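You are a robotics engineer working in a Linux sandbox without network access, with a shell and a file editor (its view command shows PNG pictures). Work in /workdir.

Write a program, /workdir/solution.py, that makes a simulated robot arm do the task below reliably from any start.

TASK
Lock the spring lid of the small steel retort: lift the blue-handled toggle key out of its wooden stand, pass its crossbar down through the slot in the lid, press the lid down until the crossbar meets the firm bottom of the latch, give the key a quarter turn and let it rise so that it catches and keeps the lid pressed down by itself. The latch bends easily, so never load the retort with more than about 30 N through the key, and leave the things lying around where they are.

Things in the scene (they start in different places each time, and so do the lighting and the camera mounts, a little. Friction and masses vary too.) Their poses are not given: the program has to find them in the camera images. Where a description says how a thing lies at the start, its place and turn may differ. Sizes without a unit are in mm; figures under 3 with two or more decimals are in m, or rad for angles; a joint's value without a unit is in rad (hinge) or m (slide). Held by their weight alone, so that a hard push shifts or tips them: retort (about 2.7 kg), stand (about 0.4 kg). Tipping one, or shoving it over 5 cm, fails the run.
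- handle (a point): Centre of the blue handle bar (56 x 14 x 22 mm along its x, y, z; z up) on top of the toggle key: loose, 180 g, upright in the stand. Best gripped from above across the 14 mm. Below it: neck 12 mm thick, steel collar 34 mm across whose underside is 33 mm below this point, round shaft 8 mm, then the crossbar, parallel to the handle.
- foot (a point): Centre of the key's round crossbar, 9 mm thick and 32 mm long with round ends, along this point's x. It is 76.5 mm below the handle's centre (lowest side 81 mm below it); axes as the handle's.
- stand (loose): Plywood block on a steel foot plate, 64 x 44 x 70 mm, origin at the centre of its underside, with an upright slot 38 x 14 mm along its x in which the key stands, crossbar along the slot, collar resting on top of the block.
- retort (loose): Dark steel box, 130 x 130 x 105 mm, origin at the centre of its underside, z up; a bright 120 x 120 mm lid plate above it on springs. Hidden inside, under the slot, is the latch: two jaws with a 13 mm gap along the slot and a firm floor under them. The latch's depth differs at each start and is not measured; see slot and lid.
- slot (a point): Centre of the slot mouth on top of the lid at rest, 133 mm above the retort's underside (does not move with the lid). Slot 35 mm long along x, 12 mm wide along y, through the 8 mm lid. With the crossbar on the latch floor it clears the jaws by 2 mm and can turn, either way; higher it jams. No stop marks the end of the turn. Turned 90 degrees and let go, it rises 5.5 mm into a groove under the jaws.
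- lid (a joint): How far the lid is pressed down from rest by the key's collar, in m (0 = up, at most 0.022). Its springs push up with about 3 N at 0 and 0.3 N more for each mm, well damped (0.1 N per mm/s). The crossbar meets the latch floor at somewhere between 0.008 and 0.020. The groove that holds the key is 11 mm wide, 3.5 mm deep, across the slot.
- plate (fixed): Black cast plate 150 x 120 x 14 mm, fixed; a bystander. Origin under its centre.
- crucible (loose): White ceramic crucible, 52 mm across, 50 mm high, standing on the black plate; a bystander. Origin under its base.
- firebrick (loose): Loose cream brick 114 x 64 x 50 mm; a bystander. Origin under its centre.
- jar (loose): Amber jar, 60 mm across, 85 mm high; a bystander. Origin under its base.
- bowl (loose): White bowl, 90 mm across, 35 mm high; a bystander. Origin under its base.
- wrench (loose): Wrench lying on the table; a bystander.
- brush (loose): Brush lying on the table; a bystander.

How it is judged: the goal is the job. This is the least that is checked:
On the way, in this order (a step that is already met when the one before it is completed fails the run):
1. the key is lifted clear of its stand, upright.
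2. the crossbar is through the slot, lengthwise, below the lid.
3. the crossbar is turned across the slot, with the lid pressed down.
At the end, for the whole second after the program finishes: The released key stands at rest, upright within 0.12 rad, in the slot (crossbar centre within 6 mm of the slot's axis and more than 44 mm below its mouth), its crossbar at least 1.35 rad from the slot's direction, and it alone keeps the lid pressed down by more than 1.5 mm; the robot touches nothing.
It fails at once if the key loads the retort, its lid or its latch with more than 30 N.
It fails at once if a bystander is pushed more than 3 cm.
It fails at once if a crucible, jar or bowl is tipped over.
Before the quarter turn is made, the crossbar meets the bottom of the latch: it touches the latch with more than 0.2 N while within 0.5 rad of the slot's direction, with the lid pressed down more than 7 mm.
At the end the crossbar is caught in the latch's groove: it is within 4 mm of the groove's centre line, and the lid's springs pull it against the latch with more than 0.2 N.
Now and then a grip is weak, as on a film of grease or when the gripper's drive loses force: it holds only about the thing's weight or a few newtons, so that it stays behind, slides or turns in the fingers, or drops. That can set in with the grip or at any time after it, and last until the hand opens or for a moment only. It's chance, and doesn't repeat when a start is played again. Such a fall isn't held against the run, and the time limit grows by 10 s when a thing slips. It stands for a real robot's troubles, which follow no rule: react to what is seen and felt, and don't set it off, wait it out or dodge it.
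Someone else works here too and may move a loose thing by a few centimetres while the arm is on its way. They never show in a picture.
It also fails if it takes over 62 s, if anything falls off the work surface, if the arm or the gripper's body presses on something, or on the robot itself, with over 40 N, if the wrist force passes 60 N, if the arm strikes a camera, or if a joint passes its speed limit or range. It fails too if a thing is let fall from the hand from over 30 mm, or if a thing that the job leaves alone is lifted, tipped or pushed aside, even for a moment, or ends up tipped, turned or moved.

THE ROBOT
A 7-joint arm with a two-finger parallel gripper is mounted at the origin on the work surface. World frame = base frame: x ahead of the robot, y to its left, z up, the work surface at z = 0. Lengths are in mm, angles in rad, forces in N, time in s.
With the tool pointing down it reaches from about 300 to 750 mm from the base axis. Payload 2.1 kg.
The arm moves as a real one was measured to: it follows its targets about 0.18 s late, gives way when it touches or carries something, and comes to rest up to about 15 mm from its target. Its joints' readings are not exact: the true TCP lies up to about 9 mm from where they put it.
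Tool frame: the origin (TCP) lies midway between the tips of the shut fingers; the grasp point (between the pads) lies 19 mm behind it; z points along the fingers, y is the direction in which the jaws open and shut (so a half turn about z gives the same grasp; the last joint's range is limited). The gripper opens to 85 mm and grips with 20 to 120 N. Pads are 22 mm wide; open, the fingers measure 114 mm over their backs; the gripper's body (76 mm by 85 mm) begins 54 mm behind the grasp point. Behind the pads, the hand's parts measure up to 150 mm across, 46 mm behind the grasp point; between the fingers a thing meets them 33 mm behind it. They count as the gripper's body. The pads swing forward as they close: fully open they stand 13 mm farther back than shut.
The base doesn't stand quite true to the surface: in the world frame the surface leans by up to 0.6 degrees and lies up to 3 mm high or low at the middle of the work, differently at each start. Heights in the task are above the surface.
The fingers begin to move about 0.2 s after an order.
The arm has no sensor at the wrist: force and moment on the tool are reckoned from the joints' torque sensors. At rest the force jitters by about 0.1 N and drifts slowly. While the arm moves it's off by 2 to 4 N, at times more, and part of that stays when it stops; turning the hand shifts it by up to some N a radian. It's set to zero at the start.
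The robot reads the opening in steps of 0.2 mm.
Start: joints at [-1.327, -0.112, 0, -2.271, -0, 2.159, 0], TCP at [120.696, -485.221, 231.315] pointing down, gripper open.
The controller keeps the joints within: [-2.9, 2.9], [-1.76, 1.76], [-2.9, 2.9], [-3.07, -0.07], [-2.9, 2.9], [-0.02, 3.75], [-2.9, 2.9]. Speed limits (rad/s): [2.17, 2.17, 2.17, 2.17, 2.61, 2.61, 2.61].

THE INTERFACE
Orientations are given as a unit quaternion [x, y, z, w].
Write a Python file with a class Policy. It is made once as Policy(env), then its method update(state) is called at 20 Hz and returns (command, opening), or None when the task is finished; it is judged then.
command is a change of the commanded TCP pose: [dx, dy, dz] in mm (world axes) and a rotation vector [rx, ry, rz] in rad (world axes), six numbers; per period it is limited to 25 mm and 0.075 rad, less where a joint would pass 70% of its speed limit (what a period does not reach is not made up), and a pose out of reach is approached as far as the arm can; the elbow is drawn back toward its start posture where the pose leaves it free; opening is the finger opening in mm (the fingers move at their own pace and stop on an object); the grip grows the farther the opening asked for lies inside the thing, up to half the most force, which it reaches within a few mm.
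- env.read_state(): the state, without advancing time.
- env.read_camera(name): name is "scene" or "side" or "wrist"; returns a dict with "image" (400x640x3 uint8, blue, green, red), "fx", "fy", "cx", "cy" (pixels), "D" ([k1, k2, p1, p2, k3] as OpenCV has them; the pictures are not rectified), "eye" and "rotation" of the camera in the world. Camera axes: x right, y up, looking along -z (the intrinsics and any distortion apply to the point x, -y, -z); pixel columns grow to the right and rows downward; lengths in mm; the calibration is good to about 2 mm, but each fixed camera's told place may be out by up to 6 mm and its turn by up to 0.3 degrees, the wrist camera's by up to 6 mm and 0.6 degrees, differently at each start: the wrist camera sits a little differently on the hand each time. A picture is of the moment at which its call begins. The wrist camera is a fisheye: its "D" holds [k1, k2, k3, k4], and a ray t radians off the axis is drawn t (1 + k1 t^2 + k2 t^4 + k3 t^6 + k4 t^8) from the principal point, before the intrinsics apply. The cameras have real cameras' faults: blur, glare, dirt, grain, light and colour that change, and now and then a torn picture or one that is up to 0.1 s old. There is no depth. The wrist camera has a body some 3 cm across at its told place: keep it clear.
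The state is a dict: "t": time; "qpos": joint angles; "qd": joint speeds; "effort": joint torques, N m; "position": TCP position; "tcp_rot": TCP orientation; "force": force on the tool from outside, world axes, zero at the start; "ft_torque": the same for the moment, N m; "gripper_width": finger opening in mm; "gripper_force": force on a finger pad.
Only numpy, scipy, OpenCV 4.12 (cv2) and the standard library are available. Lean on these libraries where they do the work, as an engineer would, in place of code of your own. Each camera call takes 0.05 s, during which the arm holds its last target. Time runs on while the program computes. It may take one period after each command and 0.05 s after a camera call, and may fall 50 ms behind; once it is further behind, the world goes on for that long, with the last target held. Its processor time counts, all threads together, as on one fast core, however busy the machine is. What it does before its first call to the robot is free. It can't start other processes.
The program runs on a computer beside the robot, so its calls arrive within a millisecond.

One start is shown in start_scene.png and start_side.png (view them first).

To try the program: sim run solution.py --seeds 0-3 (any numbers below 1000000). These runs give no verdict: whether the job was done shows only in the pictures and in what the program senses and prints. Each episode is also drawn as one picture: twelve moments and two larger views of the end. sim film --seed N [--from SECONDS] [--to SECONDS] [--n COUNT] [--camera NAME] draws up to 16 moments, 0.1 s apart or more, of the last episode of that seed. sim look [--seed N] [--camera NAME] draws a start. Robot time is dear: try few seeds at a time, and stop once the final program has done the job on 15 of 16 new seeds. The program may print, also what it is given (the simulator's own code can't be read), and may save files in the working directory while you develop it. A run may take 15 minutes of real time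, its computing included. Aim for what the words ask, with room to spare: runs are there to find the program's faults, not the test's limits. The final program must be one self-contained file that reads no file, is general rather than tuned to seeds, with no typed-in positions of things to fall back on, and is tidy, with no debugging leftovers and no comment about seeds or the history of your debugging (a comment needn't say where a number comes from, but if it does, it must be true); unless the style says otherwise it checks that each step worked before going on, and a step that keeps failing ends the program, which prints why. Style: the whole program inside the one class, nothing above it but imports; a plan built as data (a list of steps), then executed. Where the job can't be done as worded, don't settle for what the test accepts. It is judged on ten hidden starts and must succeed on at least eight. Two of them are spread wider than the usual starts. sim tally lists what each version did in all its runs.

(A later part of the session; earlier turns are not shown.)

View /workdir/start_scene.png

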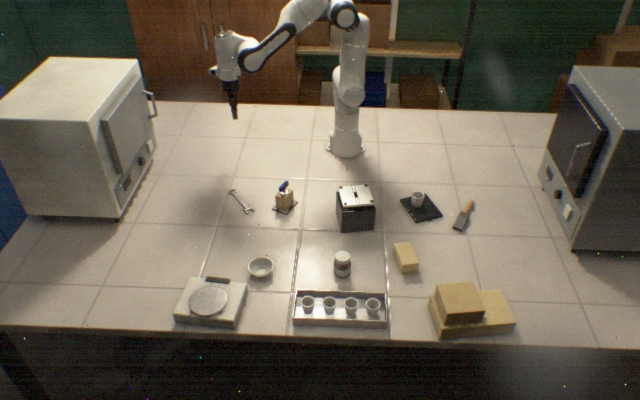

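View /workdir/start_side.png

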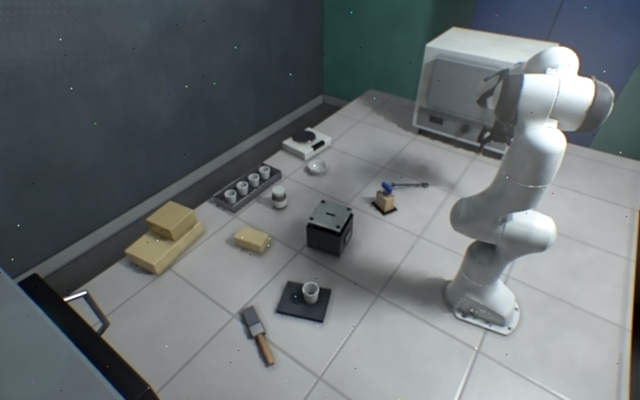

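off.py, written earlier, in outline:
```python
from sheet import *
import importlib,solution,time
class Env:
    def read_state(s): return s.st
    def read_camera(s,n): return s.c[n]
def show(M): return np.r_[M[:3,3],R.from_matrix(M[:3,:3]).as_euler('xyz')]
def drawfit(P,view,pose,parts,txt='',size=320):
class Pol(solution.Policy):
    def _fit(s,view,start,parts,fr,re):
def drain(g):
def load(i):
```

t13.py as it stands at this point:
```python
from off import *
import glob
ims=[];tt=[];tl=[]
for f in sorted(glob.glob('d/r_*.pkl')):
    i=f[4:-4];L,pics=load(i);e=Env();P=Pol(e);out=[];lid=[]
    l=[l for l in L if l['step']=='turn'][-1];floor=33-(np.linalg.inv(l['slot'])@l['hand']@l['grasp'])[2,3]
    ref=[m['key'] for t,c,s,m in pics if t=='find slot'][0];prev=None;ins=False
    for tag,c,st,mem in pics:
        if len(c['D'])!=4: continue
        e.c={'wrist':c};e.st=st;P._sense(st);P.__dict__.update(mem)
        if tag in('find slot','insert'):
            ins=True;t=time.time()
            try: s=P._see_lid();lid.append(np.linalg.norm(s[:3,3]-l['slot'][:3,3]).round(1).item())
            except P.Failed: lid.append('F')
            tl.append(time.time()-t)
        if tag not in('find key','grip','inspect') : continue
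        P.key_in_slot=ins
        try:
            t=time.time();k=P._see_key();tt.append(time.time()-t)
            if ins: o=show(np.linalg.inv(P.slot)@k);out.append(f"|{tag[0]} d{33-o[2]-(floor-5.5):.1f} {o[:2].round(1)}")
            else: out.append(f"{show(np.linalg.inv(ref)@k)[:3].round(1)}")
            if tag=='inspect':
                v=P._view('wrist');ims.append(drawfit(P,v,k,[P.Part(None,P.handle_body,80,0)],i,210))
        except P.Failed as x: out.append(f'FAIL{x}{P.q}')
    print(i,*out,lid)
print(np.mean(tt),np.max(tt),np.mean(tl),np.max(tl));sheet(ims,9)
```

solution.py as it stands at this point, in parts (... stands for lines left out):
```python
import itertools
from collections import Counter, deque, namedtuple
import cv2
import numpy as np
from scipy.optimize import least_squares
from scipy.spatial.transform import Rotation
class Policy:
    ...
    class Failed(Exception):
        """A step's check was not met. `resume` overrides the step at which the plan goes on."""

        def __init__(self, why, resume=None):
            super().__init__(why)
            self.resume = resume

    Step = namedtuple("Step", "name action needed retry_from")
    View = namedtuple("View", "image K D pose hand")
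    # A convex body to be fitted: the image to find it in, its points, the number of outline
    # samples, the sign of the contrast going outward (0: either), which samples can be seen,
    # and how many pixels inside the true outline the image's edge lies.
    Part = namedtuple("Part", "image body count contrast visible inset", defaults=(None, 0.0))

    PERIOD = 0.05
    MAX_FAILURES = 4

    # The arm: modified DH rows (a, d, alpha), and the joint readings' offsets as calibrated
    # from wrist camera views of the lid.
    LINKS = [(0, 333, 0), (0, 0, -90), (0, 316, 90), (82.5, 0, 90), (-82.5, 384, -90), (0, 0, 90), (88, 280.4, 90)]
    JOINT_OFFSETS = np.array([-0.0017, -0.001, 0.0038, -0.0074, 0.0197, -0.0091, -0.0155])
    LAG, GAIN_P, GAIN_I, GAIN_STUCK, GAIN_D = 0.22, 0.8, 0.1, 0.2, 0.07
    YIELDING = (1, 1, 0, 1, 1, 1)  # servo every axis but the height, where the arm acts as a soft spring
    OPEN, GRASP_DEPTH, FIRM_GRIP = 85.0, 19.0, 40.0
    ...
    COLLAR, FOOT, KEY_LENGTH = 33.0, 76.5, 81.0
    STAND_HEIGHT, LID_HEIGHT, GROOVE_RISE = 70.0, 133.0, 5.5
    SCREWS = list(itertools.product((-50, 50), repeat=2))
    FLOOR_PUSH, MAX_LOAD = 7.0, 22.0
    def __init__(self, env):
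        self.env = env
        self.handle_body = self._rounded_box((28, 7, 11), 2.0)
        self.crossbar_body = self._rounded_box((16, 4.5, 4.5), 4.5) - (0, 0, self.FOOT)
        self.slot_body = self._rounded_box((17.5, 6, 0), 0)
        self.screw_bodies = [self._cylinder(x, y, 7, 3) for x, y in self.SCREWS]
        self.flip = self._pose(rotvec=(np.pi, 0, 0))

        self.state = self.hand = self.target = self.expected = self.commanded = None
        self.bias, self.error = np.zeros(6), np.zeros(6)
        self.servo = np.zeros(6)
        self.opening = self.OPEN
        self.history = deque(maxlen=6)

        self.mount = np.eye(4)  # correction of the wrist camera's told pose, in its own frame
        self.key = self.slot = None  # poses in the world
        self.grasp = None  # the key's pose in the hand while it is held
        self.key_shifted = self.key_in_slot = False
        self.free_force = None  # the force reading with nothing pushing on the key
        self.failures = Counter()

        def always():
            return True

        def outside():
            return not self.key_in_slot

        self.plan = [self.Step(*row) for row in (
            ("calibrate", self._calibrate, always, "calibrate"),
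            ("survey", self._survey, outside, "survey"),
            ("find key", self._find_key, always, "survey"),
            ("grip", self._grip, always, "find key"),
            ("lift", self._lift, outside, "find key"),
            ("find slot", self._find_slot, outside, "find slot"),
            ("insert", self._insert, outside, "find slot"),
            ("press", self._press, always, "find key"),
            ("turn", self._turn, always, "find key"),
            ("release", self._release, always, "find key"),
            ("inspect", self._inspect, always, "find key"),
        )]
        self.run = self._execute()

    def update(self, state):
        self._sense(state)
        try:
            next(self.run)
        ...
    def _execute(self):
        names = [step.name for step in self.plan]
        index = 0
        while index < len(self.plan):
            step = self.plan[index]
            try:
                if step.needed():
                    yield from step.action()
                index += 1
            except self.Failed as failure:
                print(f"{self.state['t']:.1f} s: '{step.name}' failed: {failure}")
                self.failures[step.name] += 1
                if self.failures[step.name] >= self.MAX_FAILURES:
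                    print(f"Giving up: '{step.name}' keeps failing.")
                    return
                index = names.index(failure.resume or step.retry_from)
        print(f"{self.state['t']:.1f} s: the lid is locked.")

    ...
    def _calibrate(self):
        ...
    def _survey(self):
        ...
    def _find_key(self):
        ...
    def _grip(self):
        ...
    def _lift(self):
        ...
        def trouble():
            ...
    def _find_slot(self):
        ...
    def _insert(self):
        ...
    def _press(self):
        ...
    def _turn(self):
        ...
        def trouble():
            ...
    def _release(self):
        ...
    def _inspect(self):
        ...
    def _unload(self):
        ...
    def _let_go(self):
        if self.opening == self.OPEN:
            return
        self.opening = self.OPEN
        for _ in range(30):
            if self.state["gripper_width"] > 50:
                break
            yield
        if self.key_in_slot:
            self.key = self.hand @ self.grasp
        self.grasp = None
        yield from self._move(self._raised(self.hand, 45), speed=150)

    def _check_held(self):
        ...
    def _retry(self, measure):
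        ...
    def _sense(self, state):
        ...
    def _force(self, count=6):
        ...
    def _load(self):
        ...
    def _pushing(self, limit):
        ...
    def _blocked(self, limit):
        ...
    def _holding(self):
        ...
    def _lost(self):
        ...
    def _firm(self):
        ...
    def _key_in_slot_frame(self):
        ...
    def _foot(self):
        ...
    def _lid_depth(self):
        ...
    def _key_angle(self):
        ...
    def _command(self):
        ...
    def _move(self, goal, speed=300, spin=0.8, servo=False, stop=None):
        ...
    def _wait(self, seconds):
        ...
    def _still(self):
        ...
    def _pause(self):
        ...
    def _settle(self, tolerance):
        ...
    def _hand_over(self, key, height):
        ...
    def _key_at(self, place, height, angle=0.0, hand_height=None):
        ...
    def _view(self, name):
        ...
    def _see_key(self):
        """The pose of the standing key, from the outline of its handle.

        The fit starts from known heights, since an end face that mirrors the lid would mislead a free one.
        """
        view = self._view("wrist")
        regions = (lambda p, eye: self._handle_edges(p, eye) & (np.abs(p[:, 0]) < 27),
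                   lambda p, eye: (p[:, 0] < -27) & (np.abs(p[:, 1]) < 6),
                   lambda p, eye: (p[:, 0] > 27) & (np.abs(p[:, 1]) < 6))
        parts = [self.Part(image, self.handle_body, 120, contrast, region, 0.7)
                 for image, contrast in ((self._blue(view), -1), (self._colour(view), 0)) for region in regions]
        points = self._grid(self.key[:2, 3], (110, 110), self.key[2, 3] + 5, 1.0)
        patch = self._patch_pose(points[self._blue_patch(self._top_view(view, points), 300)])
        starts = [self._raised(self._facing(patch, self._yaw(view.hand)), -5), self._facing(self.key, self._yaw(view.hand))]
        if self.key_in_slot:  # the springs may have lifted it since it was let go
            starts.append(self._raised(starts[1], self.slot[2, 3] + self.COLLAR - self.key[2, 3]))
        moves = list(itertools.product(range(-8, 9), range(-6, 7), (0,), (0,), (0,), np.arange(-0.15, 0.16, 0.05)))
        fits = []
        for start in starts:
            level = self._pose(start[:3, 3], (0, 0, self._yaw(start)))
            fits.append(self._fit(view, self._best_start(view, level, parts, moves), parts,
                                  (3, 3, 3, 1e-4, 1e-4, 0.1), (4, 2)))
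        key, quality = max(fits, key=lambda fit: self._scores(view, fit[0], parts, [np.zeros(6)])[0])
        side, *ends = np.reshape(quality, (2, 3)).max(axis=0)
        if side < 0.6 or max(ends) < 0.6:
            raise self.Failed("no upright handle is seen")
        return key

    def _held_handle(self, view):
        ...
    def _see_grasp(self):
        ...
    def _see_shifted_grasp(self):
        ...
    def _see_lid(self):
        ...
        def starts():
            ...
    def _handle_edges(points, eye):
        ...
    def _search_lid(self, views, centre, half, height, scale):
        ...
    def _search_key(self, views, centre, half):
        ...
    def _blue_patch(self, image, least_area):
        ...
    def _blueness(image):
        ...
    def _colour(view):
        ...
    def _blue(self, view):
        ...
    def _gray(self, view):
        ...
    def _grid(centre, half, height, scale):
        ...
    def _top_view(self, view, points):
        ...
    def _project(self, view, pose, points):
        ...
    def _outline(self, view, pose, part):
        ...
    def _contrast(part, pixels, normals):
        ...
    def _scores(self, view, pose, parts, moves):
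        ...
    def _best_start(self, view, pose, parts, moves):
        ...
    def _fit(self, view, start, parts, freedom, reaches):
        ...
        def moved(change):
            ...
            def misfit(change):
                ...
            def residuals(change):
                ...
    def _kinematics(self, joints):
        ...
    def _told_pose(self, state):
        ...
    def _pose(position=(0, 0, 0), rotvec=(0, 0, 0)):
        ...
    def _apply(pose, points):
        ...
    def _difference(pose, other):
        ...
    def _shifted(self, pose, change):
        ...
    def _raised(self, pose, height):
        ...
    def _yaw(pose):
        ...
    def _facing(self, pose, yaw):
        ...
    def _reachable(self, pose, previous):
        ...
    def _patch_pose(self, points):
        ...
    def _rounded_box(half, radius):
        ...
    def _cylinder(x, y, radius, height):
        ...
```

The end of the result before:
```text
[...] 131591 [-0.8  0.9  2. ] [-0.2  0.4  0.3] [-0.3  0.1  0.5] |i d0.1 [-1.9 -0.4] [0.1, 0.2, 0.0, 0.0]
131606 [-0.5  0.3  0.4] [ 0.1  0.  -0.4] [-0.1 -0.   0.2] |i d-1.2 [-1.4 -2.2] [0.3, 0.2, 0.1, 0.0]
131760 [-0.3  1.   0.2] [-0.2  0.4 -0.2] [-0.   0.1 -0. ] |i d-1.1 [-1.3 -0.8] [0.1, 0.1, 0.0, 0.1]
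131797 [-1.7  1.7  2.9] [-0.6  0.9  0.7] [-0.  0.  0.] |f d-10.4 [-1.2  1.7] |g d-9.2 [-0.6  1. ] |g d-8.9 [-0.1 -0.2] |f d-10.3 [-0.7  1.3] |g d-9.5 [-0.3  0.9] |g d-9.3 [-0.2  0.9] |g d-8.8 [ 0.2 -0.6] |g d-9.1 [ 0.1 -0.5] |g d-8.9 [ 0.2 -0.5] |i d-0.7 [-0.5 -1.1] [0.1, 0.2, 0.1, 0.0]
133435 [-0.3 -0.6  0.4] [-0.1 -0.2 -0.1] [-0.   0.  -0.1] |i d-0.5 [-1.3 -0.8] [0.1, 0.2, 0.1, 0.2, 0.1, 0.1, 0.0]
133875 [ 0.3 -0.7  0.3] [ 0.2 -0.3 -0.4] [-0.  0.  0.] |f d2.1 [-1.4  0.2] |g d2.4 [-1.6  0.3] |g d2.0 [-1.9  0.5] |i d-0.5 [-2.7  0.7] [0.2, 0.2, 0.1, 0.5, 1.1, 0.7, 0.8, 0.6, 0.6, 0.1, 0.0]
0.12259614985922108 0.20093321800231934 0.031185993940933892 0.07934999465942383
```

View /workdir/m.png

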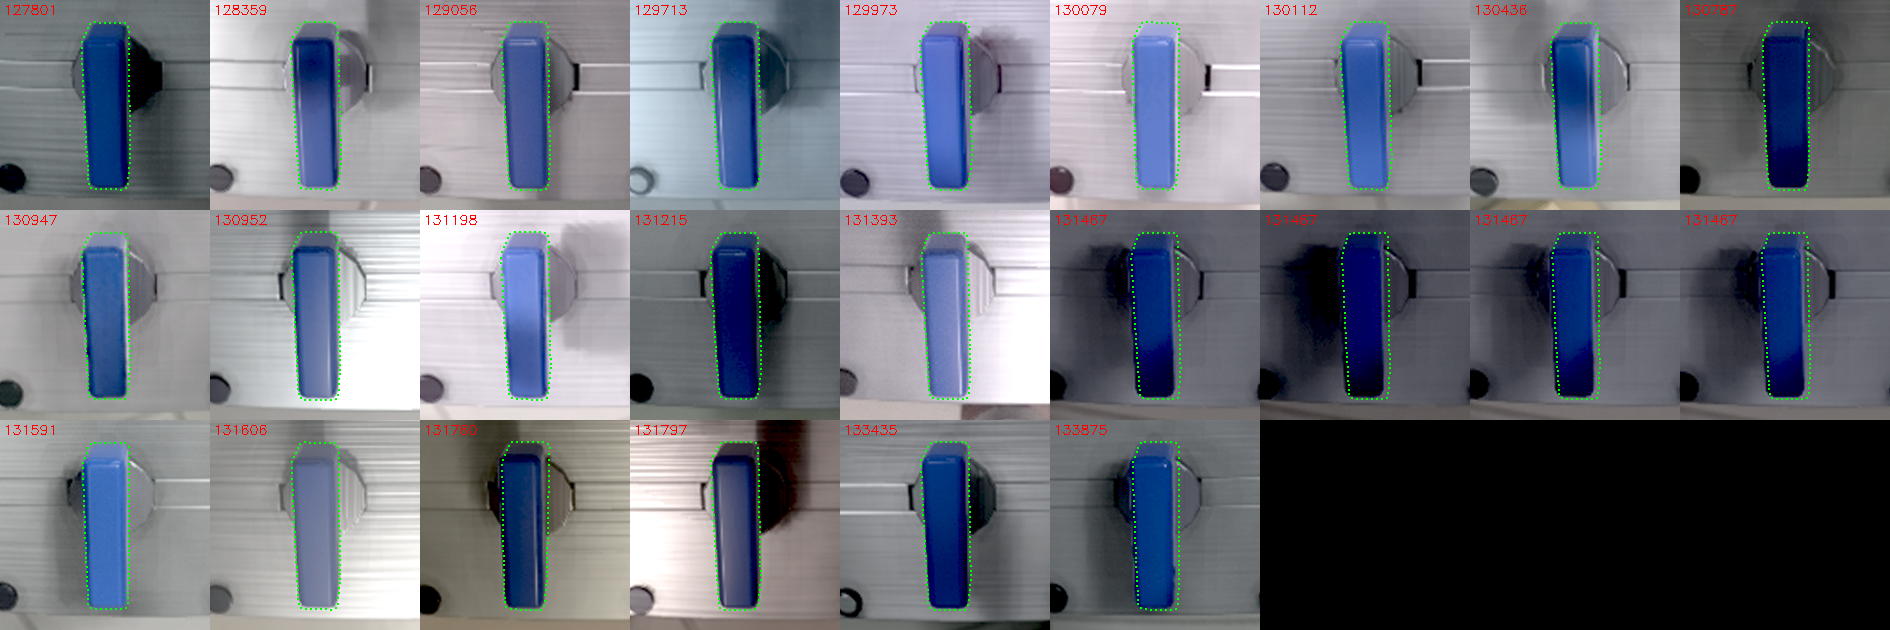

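```bash
cd /workdir; cat > t16.py <<'E'
from off import *
ims=[];L,pics=load(131299);e=Env();P=Pol(e)
for tag,c,st,mem in pics:
    if st['t']<24: continue
    e.c={'wrist':c};e.st=st;P._sense(st);P.__dict__.update(mem);P.key_in_slot=True;n=len(P.ims)
    try: P._see_key()
    except P.Failed: pass
    print(tag,st['t'],show(np.linalg.inv(P.slot)@P.key));ims+=P.ims[n:]
sheet(ims,6)
E
python3 t16.py
```

View /workdir/m.png

```text
find key 25.55 [ 4.831  1.295 30.557 -0.01  -0.015  0.928]
grip 26.95 [ 8.     5.522  1.41  -0.     0.001  0.932]
grip 27.85 [ 1.367 -0.03  20.057 -0.     0.001  0.92 ]
grip 29.0 [ 1.282 -0.206 20.608 -0.     0.001  0.918]
inspect 39.3 [-0.493 -1.17  23.132  0.002  0.     1.554]
```

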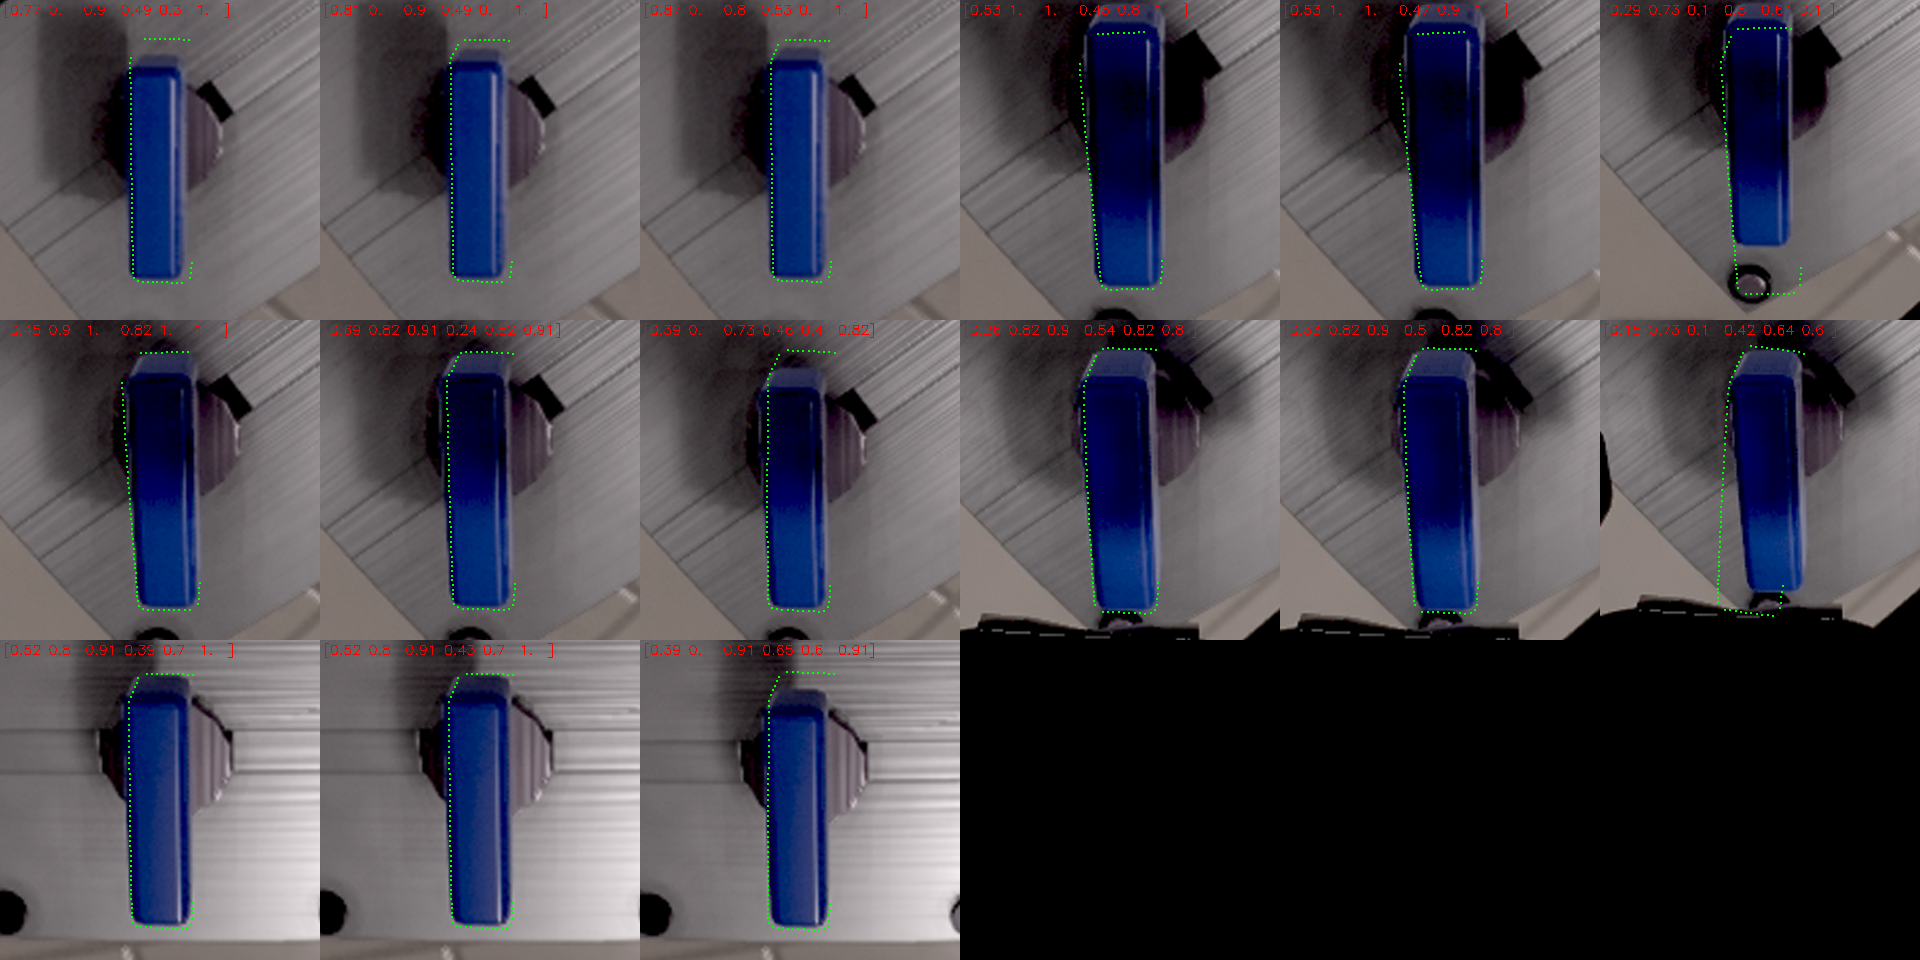

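```bash
cd /workdir; python3 - <<'E'
exec(open('ed.py').read())
rep("if side < 0.6 or max(ends) < 0.6:","if side < 0.4 or min(ends) < 0.3 and max(ends) < 0.7:")
rep("if side < 0.4 or min(ends) < 0.3 and max(ends) < 0.7:","if side < 0.4 or max(ends) < 0.6:")
rep('"name action needed retry_from"','"name action needed retry_from tries"')
rep("    MAX_FAILURES = 4\n","")
rep(">= self.MAX_FAILURES",">= step.tries")
between("        self.plan = [","        self.run =",'''        self.plan = [self.Step(*row) for row in (
            ("calibrate", self._calibrate, always, "calibrate", 8),
            ("survey", self._survey, outside, "survey", 4),
            ("find key", self._find_key, always, "survey", 4),
            ("grip", self._grip, always, "find key", 4),
            ("lift", self._lift, outside, "find key", 4),
            ("find slot", self._find_slot, outside, "find slot", 4),
            ("insert", self._insert, outside, "find slot", 4),
            ("press", self._press, always, "find key", 3),
            ("turn", self._turn, always, "find key", 3),
            ("release", self._release, always, "find key", 2),
            ("inspect", self._inspect, always, "find key", 2),
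        )]
''')
rep('''        if self.key_in_slot:
            self.key = self.hand @ self.grasp
        self.grasp = None
''','')
rep('''            return
        self.opening = self.OPEN
''','''            return
        if self.key_in_slot:
            self.key = self.hand @ self.grasp
        self.grasp, self.opening = None, self.OPEN
''')
save()
E
python3 t13.py | grep -e FAIL -e 131299 -e "'F'"; python3 t10.py >/dev/null 2>&1; sed -n 1,345p solution.py; awk 'length>120' solution.py
```

```text
131299 [ 0.2  0.2 -1.9] [-0.   0.5 -0.4] [ 0.1  0.  -0.5] [ 0.   0.1 -0.4] [ 0.1  0.2 -0.3] |f d-4.5 [-0.8 -2.2] |g d18.7 [10.4  6.3] |g d2.4 [ 2.7 -1.2] |g d2.1 [ 1.9 -0.6] |i d-0.1 [-1.8  0.7] [0.1, 0.1, 0.1, 0.0]
import itertools
from collections import Counter, deque, namedtuple

import cv2
import numpy as np
from scipy.optimize import least_squares
from scipy.spatial.transform import Rotation


class Policy:
    """Locks the retort's lid with the toggle key.

    The fixed cameras find things roughly. The wrist camera then measures them by fitting
    their outlines, and the latch is found by force. Poses are 4 x 4 matrices in mm; camera
    frames follow OpenCV (y down, looking along z).
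    """

    class Failed(Exception):
        """A step's check was not met. `resume` overrides the step at which the plan goes on."""

        def __init__(self, why, resume=None):
            super().__init__(why)
            self.resume = resume

    Step = namedtuple("Step", "name action needed retry_from tries")
    View = namedtuple("View", "image K D pose hand")
    # A convex body to be fitted: the image to find it in, its points, the number of outline
    # samples, the sign of the contrast going outward (0: either), which samples can be seen,
    # and how many pixels inside the true outline the image's edge lies.
    Part = namedtuple("Part", "image body count contrast visible inset", defaults=(None, 0.0))

    PERIOD = 0.05

    # The arm: modified DH rows (a, d, alpha), and the joint readings' offsets as calibrated
    # from wrist camera views of the lid.
    LINKS = [(0, 333, 0), (0, 0, -90), (0, 316, 90), (82.5, 0, 90), (-82.5, 384, -90), (0, 0, 90), (88, 280.4, 90)]
    JOINT_OFFSETS = np.array([-0.0017, -0.001, 0.0038, -0.0074, 0.0197, -0.0091, -0.0155])
    LAG, GAIN_P, GAIN_I, GAIN_STUCK, GAIN_D = 0.22, 0.8, 0.1, 0.2, 0.07
    YIELDING = (1, 1, 0, 1, 1, 1)  # servo every axis but the height, where the arm acts as a soft spring
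    OPEN, GRASP_DEPTH, FIRM_GRIP = 85.0, 19.0, 40.0

    # The key (measured down from the handle's centre) and the retort.
    COLLAR, FOOT, KEY_LENGTH = 33.0, 76.5, 81.0
    STAND_HEIGHT, LID_HEIGHT, GROOVE_RISE = 70.0, 133.0, 5.5
    SCREWS = list(itertools.product((-50, 50), repeat=2))
    FLOOR_PUSH, MAX_LOAD = 7.0, 22.0

    def __init__(self, env):
        self.env = env
        self.handle_body = self._rounded_box((28, 7, 11), 2.0)
        self.crossbar_body = self._rounded_box((16, 4.5, 4.5), 4.5) - (0, 0, self.FOOT)
        self.slot_body = self._rounded_box((17.5, 6, 0), 0)
        self.screw_bodies = [self._cylinder(x, y, 7, 3) for x, y in self.SCREWS]
        self.flip = self._pose(rotvec=(np.pi, 0, 0))

        self.state = self.hand = self.target = self.expected = self.commanded = None
        self.bias, self.error = np.zeros(6), np.zeros(6)
        self.servo = np.zeros(6)
        self.opening = self.OPEN
        self.history = deque(maxlen=6)

        self.mount = np.eye(4)  # correction of the wrist camera's told pose, in its own frame
        self.key = self.slot = None  # poses in the world
        self.grasp = None  # the key's pose in the hand while it is held
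        self.key_shifted = self.key_in_slot = False
        self.free_force = None  # the force reading with nothing pushing on the key
        self.failures = Counter()

        def always():
            return True

        def outside():
            return not self.key_in_slot

        self.plan = [self.Step(*row) for row in (
            ("calibrate", self._calibrate, always, "calibrate", 8),
            ("survey", self._survey, outside, "survey", 4),
            ("find key", self._find_key, always, "survey", 4),
            ("grip", self._grip, always, "find key", 4),
            ("lift", self._lift, outside, "find key", 4),
            ("find slot", self._find_slot, outside, "find slot", 4),
            ("insert", self._insert, outside, "find slot", 4),
            ("press", self._press, always, "find key", 3),
            ("turn", self._turn, always, "find key", 3),
            ("release", self._release, always, "find key", 2),
            ("inspect", self._inspect, always, "find key", 2),
        )]
        self.run = self._execute()

    def update(self, state):
        self._sense(state)
        try:
            next(self.run)
        except StopIteration:
            return None
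        return self._command(), self.opening

    def _execute(self):
        names = [step.name for step in self.plan]
        index = 0
        while index < len(self.plan):
            step = self.plan[index]
            try:
                if step.needed():
                    yield from step.action()
                index += 1
            except self.Failed as failure:
                print(f"{self.state['t']:.1f} s: '{step.name}' failed: {failure}")
                self.failures[step.name] += 1
                if self.failures[step.name] >= step.tries:
                    print(f"Giving up: '{step.name}' keeps failing.")
                    return
                index = names.index(failure.resume or step.retry_from)
        print(f"{self.state['t']:.1f} s: the lid is locked.")

    # ---------------------------------------------------------------- steps

    def _calibrate(self):
        """Find how the wrist camera sits on the hand from where it sees the open finger pads."""
        yield
        view = self._view("wrist")
        gray = self._gray(view)
        parts = []
        for side in (-1, 1):
            inner = side * self.state["gripper_width"] / 2
            pad = [(sign * x, y, z) for sign in (-1, 1) for y in (inner, inner + side * 7.0)
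                   for x, z in ((7, -14.3), (10.8, -18), (10.8, -52))]
            parts.append(self.Part(gray, np.array(pad), 110, 1,
                                   lambda p, eye: p[:, 2] > np.where(p[:, 0] > 0, -36, -24)))
        shifts = itertools.product(np.arange(-8, 8.1, 2), np.arange(-8, 8.1, 1.5), (-4, 0, 4), (0,), (0,), (0,))
        start = self._best_start(view, view.hand, parts, list(shifts))
        seen, quality = self._fit(view, start, parts, (4, 4, 4, 0.001, 0.001, 0.01), (4, 3, 2))
        if min(quality) < 0.5:
            raise self.Failed("the finger pads are not seen clearly")
        self.mount = np.linalg.inv(view.pose) @ view.hand @ np.linalg.inv(seen) @ view.pose

    def _survey(self):
        """Find the key and the retort roughly in the fixed cameras."""
        yield
        views = [self._view("scene"), self._view("side")]
        centre, half = (500, 0), (350, 550)
        self.key = self._reachable(self._search_key(views, centre, half), self.hand)
        self.slot = self._reachable(self._search_lid(views, centre, half, self.LID_HEIGHT, 2.5)[0], self.key)

    def _find_key(self):
        """Look at the handle from above with the hand empty."""
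        yield from self._let_go()
        yield from self._move(self._hand_over(self.key, 100))
        yield from self._pause()
        self.key = yield from self._retry(self._see_key)
        offset = np.linalg.inv(self.slot) @ self.key
        self.key_in_slot = bool(np.hypot(*offset[:2, 3]) < 15)
        if self.key_in_slot and offset[0, 0] < -0.3:
            self.slot = self.slot @ self._pose(rotvec=(0, 0, np.pi))

    def _grip(self):
        for height in (35, 0):
            for _ in range(4):
                goal = self._hand_over(self.key, height)
                if (yield from self._move(goal, speed=150, stop=self._blocked(12))):
                    self.target = self._raised(self.hand, 10)
                    raise self.Failed("something is in the way")
                yield from self._settle(1.5 if height == 0 else 4)
                self.key = yield from self._retry(self._see_key)
                error = self._difference(self._hand_over(self.key, height), self.hand)
                if np.linalg.norm(error[:3] * (1, 1, 0.5)) < (2 if height == 0 else 10) and abs(error[5]) < 0.08:
                    break
            else:
                raise self.Failed("the hand does not line up with the handle")
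        self.servo[:] = 0
        self.grasp = np.linalg.inv(self.hand) @ self.key
        self.key_shifted = False
        self.free_force = self._force()
        self.opening = 0.0
        for _ in range(30):
            yield
            if self.state["gripper_width"] < 16 and self.state["gripper_force"] > self.FIRM_GRIP:
                break
        yield from self._wait(0.2)
        if not self._firm():
            raise self.Failed("the grip is not firm")
        # The pads centre the handle and turn it parallel to themselves.
        pitch = Rotation.from_matrix(self.grasp[:3, :3] @ self.flip[:3, :3]).as_rotvec()[1]
        self.grasp = self._pose((self.grasp[0, 3], 0, self.grasp[2, 3]), (0, pitch, 0)) @ self.flip

    def _lift(self):
        """Draw the key out of the stand, or leave it there if the grip gives way."""
        seated = self.target
        top = self._raised(seated, self.slot[2, 3] + 20 + self.KEY_LENGTH - self.key[2, 3])
        jammed = self._blocked(15)

        def trouble():
            in_stand = self.hand[2, 3] - seated[2, 3] < self.KEY_LENGTH - self.COLLAR - 10
            return jammed() or self._lost() or (in_stand and not self._firm())

        if (yield from self._move(top, speed=130, stop=trouble)):
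            self.target = self._raised(seated, self.hand[2, 3] - seated[2, 3])
            pushing = self._pushing(7)
            yield from self._move(seated, speed=80, stop=lambda: pushing() or self._lost())
            yield from self._wait(0 if self._lost() else 0.2)
            self.target = self._raised(self.hand, 10 if self._lost() else 0)
            raise self.Failed("the key did not come out of the stand with the hand")
        yield from self._check_held()

    def _find_slot(self):
        """Carry the key to where the lid shows beside the fingers, and measure the lid."""
        aside = self.key_shifted or self.failures["find slot"]
        place = self.slot @ self._pose((25, 28, 0) if aside else (12, 0, 0))
        yield from self._move(self._key_at(place, self.KEY_LENGTH + (30 if aside else 20)), stop=self._lost)
        yield from self._pause()
        yield from self._check_held()
        self.slot = yield from self._retry(self._see_lid)
        if self.key_shifted:
            # The crossbar only stands out against the plain lid, not against the slot.
            place = self.slot @ self._pose((0, 28, 0))
            yield from self._move(self._key_at(place, self.KEY_LENGTH + 30), stop=self._lost)
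            yield from self._pause()
            self.grasp = yield from self._retry(self._see_shifted_grasp)
            self.key_shifted = False

    def _insert(self):
        """Line the crossbar up over the slot and lower it until the collar nears the lid."""
        aim = np.array([(0, 0, 2.5, -2.5)[self.failures["insert"]], 0, 0])
        for _ in range(5):
            hover = self._key_at(self.slot @ self._pose(aim), self.KEY_LENGTH + 8)
            yield from self._move(hover, speed=80, servo=True, stop=self._lost)
            yield from self._settle(1.0)
            yield from self._check_held()
            if self.key_shifted:
                raise self.Failed("the key has shifted in the fingers")
            self.slot = yield from self._retry(self._see_lid)
            if np.linalg.norm((self._foot() - aim)[:2]) < 1.2:
                break
        self.free_force = self._force()
        pushing = self._pushing(5)
        goal = self._key_at(self.slot @ self._pose(aim), self.COLLAR + 3)
        yield from self._move(goal, speed=30, servo=True, stop=lambda: pushing() or self._lost())
        if self._lost():
            yield from self._check_held()
        depth = -self._foot()[2]
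        if pushing() and depth < self.FOOT - self.COLLAR - 4:
            yield from self._move(self._key_at(self.slot, self.KEY_LENGTH + 20), speed=80, stop=self._lost)
            self.key_shifted = True
            raise self.Failed(f"the crossbar is caught {depth:.0f} mm below the slot's mouth")
        self.key_in_slot = True

    def _press(self):
        """Press until the force stands well above what the lid's springs account for."""
        self.servo[:] = self.YIELDING
        self.target = self._key_at(self.slot, self.COLLAR, self._key_angle(), self.target[2, 3])
        for _ in range(200):
            depth, load = self._lid_depth(), self._load()
            if not self._firm() or depth > 25:
                yield from self._unload()
                raise self.Failed("the key slides in the fingers")
            stalled = self.history[0][1][2, 3] - self.hand[2, 3] < 0.5
            if load > self.MAX_LOAD or (stalled and load > 3 + 0.3 * max(depth, 8) + self.FLOOR_PUSH):
                break
            self.target = self._raised(self.target, -12 * self.PERIOD)
            yield
        else:
            yield from self._unload()
            raise self.Failed("the latch's floor is not felt")
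        yield from self._wait(0.3)
        if self._lid_depth() < 6.5:
            yield from self._unload()
            raise self.Failed("the key stops short of the latch's floor")

    def _turn(self):
        """Turn the key about the slot's axis, keeping the crossbar on the floor."""
        angle = self._key_angle()
        side = np.sign(angle) if abs(angle) > 0.15 else np.sign(self.state["qpos"][6]) or 1
        goal = self._key_at(self.slot, self.COLLAR, side * np.pi / 2, self.target[2, 3])

        def trouble():
            jammed = abs(self._difference(self.expected, self.hand)[5]) > 0.12
            return jammed or not self._firm() or not 3 < self._load() < self.MAX_LOAD + 4

        stopped = yield from self._move(goal, spin=0.6, servo=self.YIELDING, stop=trouble)
        for _ in range(20):
            if stopped or abs(abs(self._key_angle()) - np.pi / 2) < 0.02:
                break
            yield
        if stopped or abs(abs(self._key_angle()) - np.pi / 2) > 0.1:
            yield from self._unload()
            raise self.Failed("the turn was cut short")

    def _release(self):
        yield from self._unload()
        yield from self._let_go()

    def _inspect(self):
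        """The free key must stand across the slot, lower than the lid at rest would hold it."""
        yield from self._pause()
        self.key = yield from self._retry(self._see_key)
        offset = np.linalg.inv(self.slot) @ self.key
        depth, across = self.COLLAR - offset[2, 3], np.arccos(min(abs(offset[0, 0]), 1))
        print(f"Key {across:.2f} rad from the slot, {offset[0, 3]:.1f} mm along it and {offset[1, 3]:.1f} mm across, "
              f"lid down {depth:.1f} mm.")
        if across < 1.42 or np.hypot(*offset[:2, 3]) > 4.5 or not 0 < depth < 18:
            raise self.Failed("the key is not caught in the groove")

    # ---------------------------------------------------------------- parts of steps

    def _unload(self):
        """Let the springs raise the key until the hand no longer presses."""
        floor = self.hand[2, 3]
        self.target = self._key_at(self.slot, self.COLLAR, self._key_angle(), self.target[2, 3])
        for _ in range(80):
            if self._load() < 2 or self.hand[2, 3] > floor + self.GROOVE_RISE - 1.5:
                break
            self.target = self._raised(self.target, 18 * self.PERIOD)
            yield
        yield from self._pause()

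    def _let_go(self):
        if self.opening == self.OPEN:
            return
        if self.key_in_slot:
            self.key = self.hand @ self.grasp
        self.grasp, self.opening = None, self.OPEN
        for _ in range(30):
            if self.state["gripper_width"] > 50:
                break
            yield
        yield from self._move(self._raised(self.hand, 45), speed=150)

    def _check_held(self):
        """Make sure that the key is in the hand, and notice if it has slid or turned there."""
        if self._lost():
            foot = self._foot()
            if np.hypot(*foot[:2]) < 10:  # it may have dropped into the slot
                self.key = self.slot @ self._pose((0, 0, self.COLLAR))
            self.target, self.servo[:] = self._raised(self.hand, 10), 0
            raise self.Failed("the key has left the hand", resume="find key")
        for _ in range(2):
            grasp = self._see_grasp()
            if grasp is not None:
                self.grasp = grasp
                return
            yield
        self.key_shifted = True

    def _retry(self, measure):
        """Repeat a measurement that a torn or glaring picture may have spoilt."""
        starts = [self._raised(self._facing(patch, self._yaw(view.hand)), -5), self._facing(self.key, self._yaw(view.hand))]
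            score = score * cv2.GaussianBlur(np.maximum(self._blueness(self._top_view(view, points)) - 0.1, 0), (0, 0), 2)
        behind, points, ahead = (np.stack([np.interp((samples + shift) % arc[-1], arc, axis) for axis in loop.T], axis=1)
                valid = (best > 0) & (best < len(offsets) - 1) & (strength > max(0.2 * np.percentile(strength, 75), 1.5))
```

```bash
cd /workdir; python3 - <<'E'
exec(open('ed.py').read())
between("    def _release","    def _inspect",'''    def _release(self):
        """Let the springs raise the key into the groove before the fingers open."""
        floor = self.hand[2, 3]
        for _ in range(80):
            if self._load() < 2 or self.hand[2, 3] > floor + self.GROOVE_RISE - 1.5:
                break
            self.target = self._raised(self.target, 18 * self.PERIOD)
            yield
        yield from self._pause()
        yield from self._let_go()

''')
between("    def _unload","    def _let_go",'''    def _back_off(self):
        """Stop pressing at once, and rise about as far as the latch lets the key follow."""
        angle = self._key_angle()
        rise = np.clip(self._lid_depth(), 0, 20) if abs(angle) < 0.15 else 3
        self.target = self._key_at(self.slot, self.COLLAR, angle, self.hand[2, 3] + rise)
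        yield from self._wait(0.6)

''')
s=s.replace("self._unload()","self._back_off()")
rep('''        starts = [self._raised(self._facing(patch, self._yaw(view.hand)), -5), self._facing(self.key, self._yaw(view.hand))]''',
'''        starts = [self._facing(pose, self._yaw(view.hand)) for pose in (self._raised(patch, -5), self.key)]''')
rep('''            score = score * cv2.GaussianBlur(np.maximum(self._blueness(self._top_view(view, points)) - 0.1, 0), (0, 0), 2)''',
'''            blue = np.maximum(self._blueness(self._top_view(view, points)) - 0.1, 0)
            score = score * cv2.GaussianBlur(blue, (0, 0), 2)''')
rep('''        behind, points, ahead = (np.stack([np.interp((samples + shift) % arc[-1], arc, axis) for axis in loop.T], axis=1)
                                 for shift in (-1, 0, 1))''','''        behind, points, ahead = (np.column_stack([np.interp((samples + shift) % arc[-1], arc, axis) for axis in loop.T])
                                 for shift in (-1, 0, 1))''')
rep('''                valid = (best > 0) & (best < len(offsets) - 1) & (strength > max(0.2 * np.percentile(strength, 75), 1.5))''',
'''                faint = max(0.2 * np.percentile(strength, 75), 1.5)
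                valid = (best > 0) & (best < len(offsets) - 1) & (strength > faint)''')
rep('''    def _grip(self):
''','''    def _grip(self):
        """Come down on the handle, looking again on the way, and close the fingers across it."""
''')
rep('''        aim = np.array([(0, 0, 2.5''','''        # After two misses, try a little to either side along the slot.
        aim = np.array([(0, 0, 2.5''')
rep('''        self.state = self.hand = self.target = self.expected = self.commanded = None
''','''        # The hand's poses: where it is, is to go, should be by now given its lag, and has been sent.
        self.state = self.hand = self.target = self.expected = self.commanded = None
''')
rep("    FLOOR_PUSH, MAX_LOAD = 7.0, 22.0\n","    FLOOR_PUSH, MAX_LOAD = 7.0, 22.0  # N: the push beyond the springs' that marks the floor; the most to press\n")
rep("self.key = yield from self._retry(self._see_key)\n        offset = np.linalg.inv(self.slot) @ self.key\n        depth","self.key = yield from self._retry(self._see_key)\n        offset = np.linalg.inv(self.slot) @ self.key\n        depth")
rep("        if self._lost():\n            foot = self._foot()\n            if np.hypot(*foot[:2]) < 10:","        if self._lost():\n            if np.hypot(*self._foot()[:2]) < 10:")
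save()
E
awk 'length>120' solution.py; sim run solution.py --seeds 100-107 | grep -v drawn
```

```text
seed 100: ran (28.11 s, 0.36 s of it while the program computed)
  peaks (forces smoothed over 0.04 s; joint_speed as a share of its limit): {'wrist_N': 14.95, 'joint_speed': 0.3}
  printed:
    Key 1.57 rad from the slot, -0.1 mm along it and -1.7 mm across, lid down 8.2 mm.
    26.6 s: the lid is locked.
seed 101: ran (26.32 s, 0.17 s of it while the program computed)
  peaks (forces smoothed over 0.04 s; joint_speed as a share of its limit): {'wrist_N': 14.03, 'joint_speed': 0.24}
  printed:
    Key 1.57 rad from the slot, -2.2 mm along it and 1.4 mm across, lid down 6.6 mm.
    24.9 s: the lid is locked.
seed 102: ran (32.75 s, 0.25 s of it while the program computed)
  peaks (forces smoothed over 0.04 s; joint_speed as a share of its limit): {'wrist_N': 14.19, 'joint_speed': 0.28}; upsets: ['retort was moved 26 mm at 15.4 s']
  printed:
    7.9 s: 'lift' failed: the key did not come out of the stand with the hand
    Key 1.57 rad from the slot, -1.3 mm along it and -2.2 mm across, lid down 12.0 mm.
    31.3 s: the lid is locked.
seed 103: ran (28.63 s, 0.38 s of it while the program computed)
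  peaks (forces smoothed over 0.04 s; joint_speed as a share of its limit): {'wrist_N': 17.76, 'joint_speed': 0.28}; upsets: ['retort was moved 18 mm at 2.8 s']
  printed:
    Key 1.57 rad from the slot, -2.1 mm along it and 1.6 mm across, lid down 9.9 mm.
    27.2 s: the lid is locked.
seed 104: ran (27.28 s, 0.13 s of it while the program computed)
  peaks (forces smoothed over 0.04 s; joint_speed as a share of its limit): {'wrist_N': 16.22, 'joint_speed': 0.26}
  printed:
    Key 1.57 rad from the slot, -1.2 mm along it and -0.8 mm across, lid down 12.3 mm.
    25.9 s: the lid is locked.
seed 105: ran (32.42 s, 0.33 s of it while the program computed)
  peaks (forces smoothed over 0.04 s; joint_speed as a share of its limit): {'wrist_N': 14.67, 'joint_speed': 0.24}; upsets: ['retort was moved 29 mm at 12.5 s']
  printed:
    13.7 s: 'insert' failed: the crossbar is caught 1 mm below the slot's mouth
    Key 1.57 rad from the slot, -0.3 mm along it and 1.6 mm across, lid down 10.0 mm.
    31.0 s: the lid is locked.
seed 106: ran (29.35 s, 0.35 s of it while the program computed)
  peaks (forces smoothed over 0.04 s; joint_speed as a share of its limit): {'wrist_N': 14.84, 'joint_speed': 0.3}
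  printed:
    Key 1.57 rad from the slot, -0.6 mm along it and -1.0 mm across, lid down 12.9 mm.
    27.9 s: the lid is locked.
seed 107: ran (29.18 s, 0.43 s of it while the program computed)
  peaks (forces smoothed over 0.04 s; joint_speed as a share of its limit): {'wrist_N': 18.16, 'joint_speed': 0.39}
  printed:
    Key 1.57 rad from the slot, -1.7 mm along it and 2.5 mm across, lid down 15.0 mm.
    27.7 s: the lid is locked.
8 run
```

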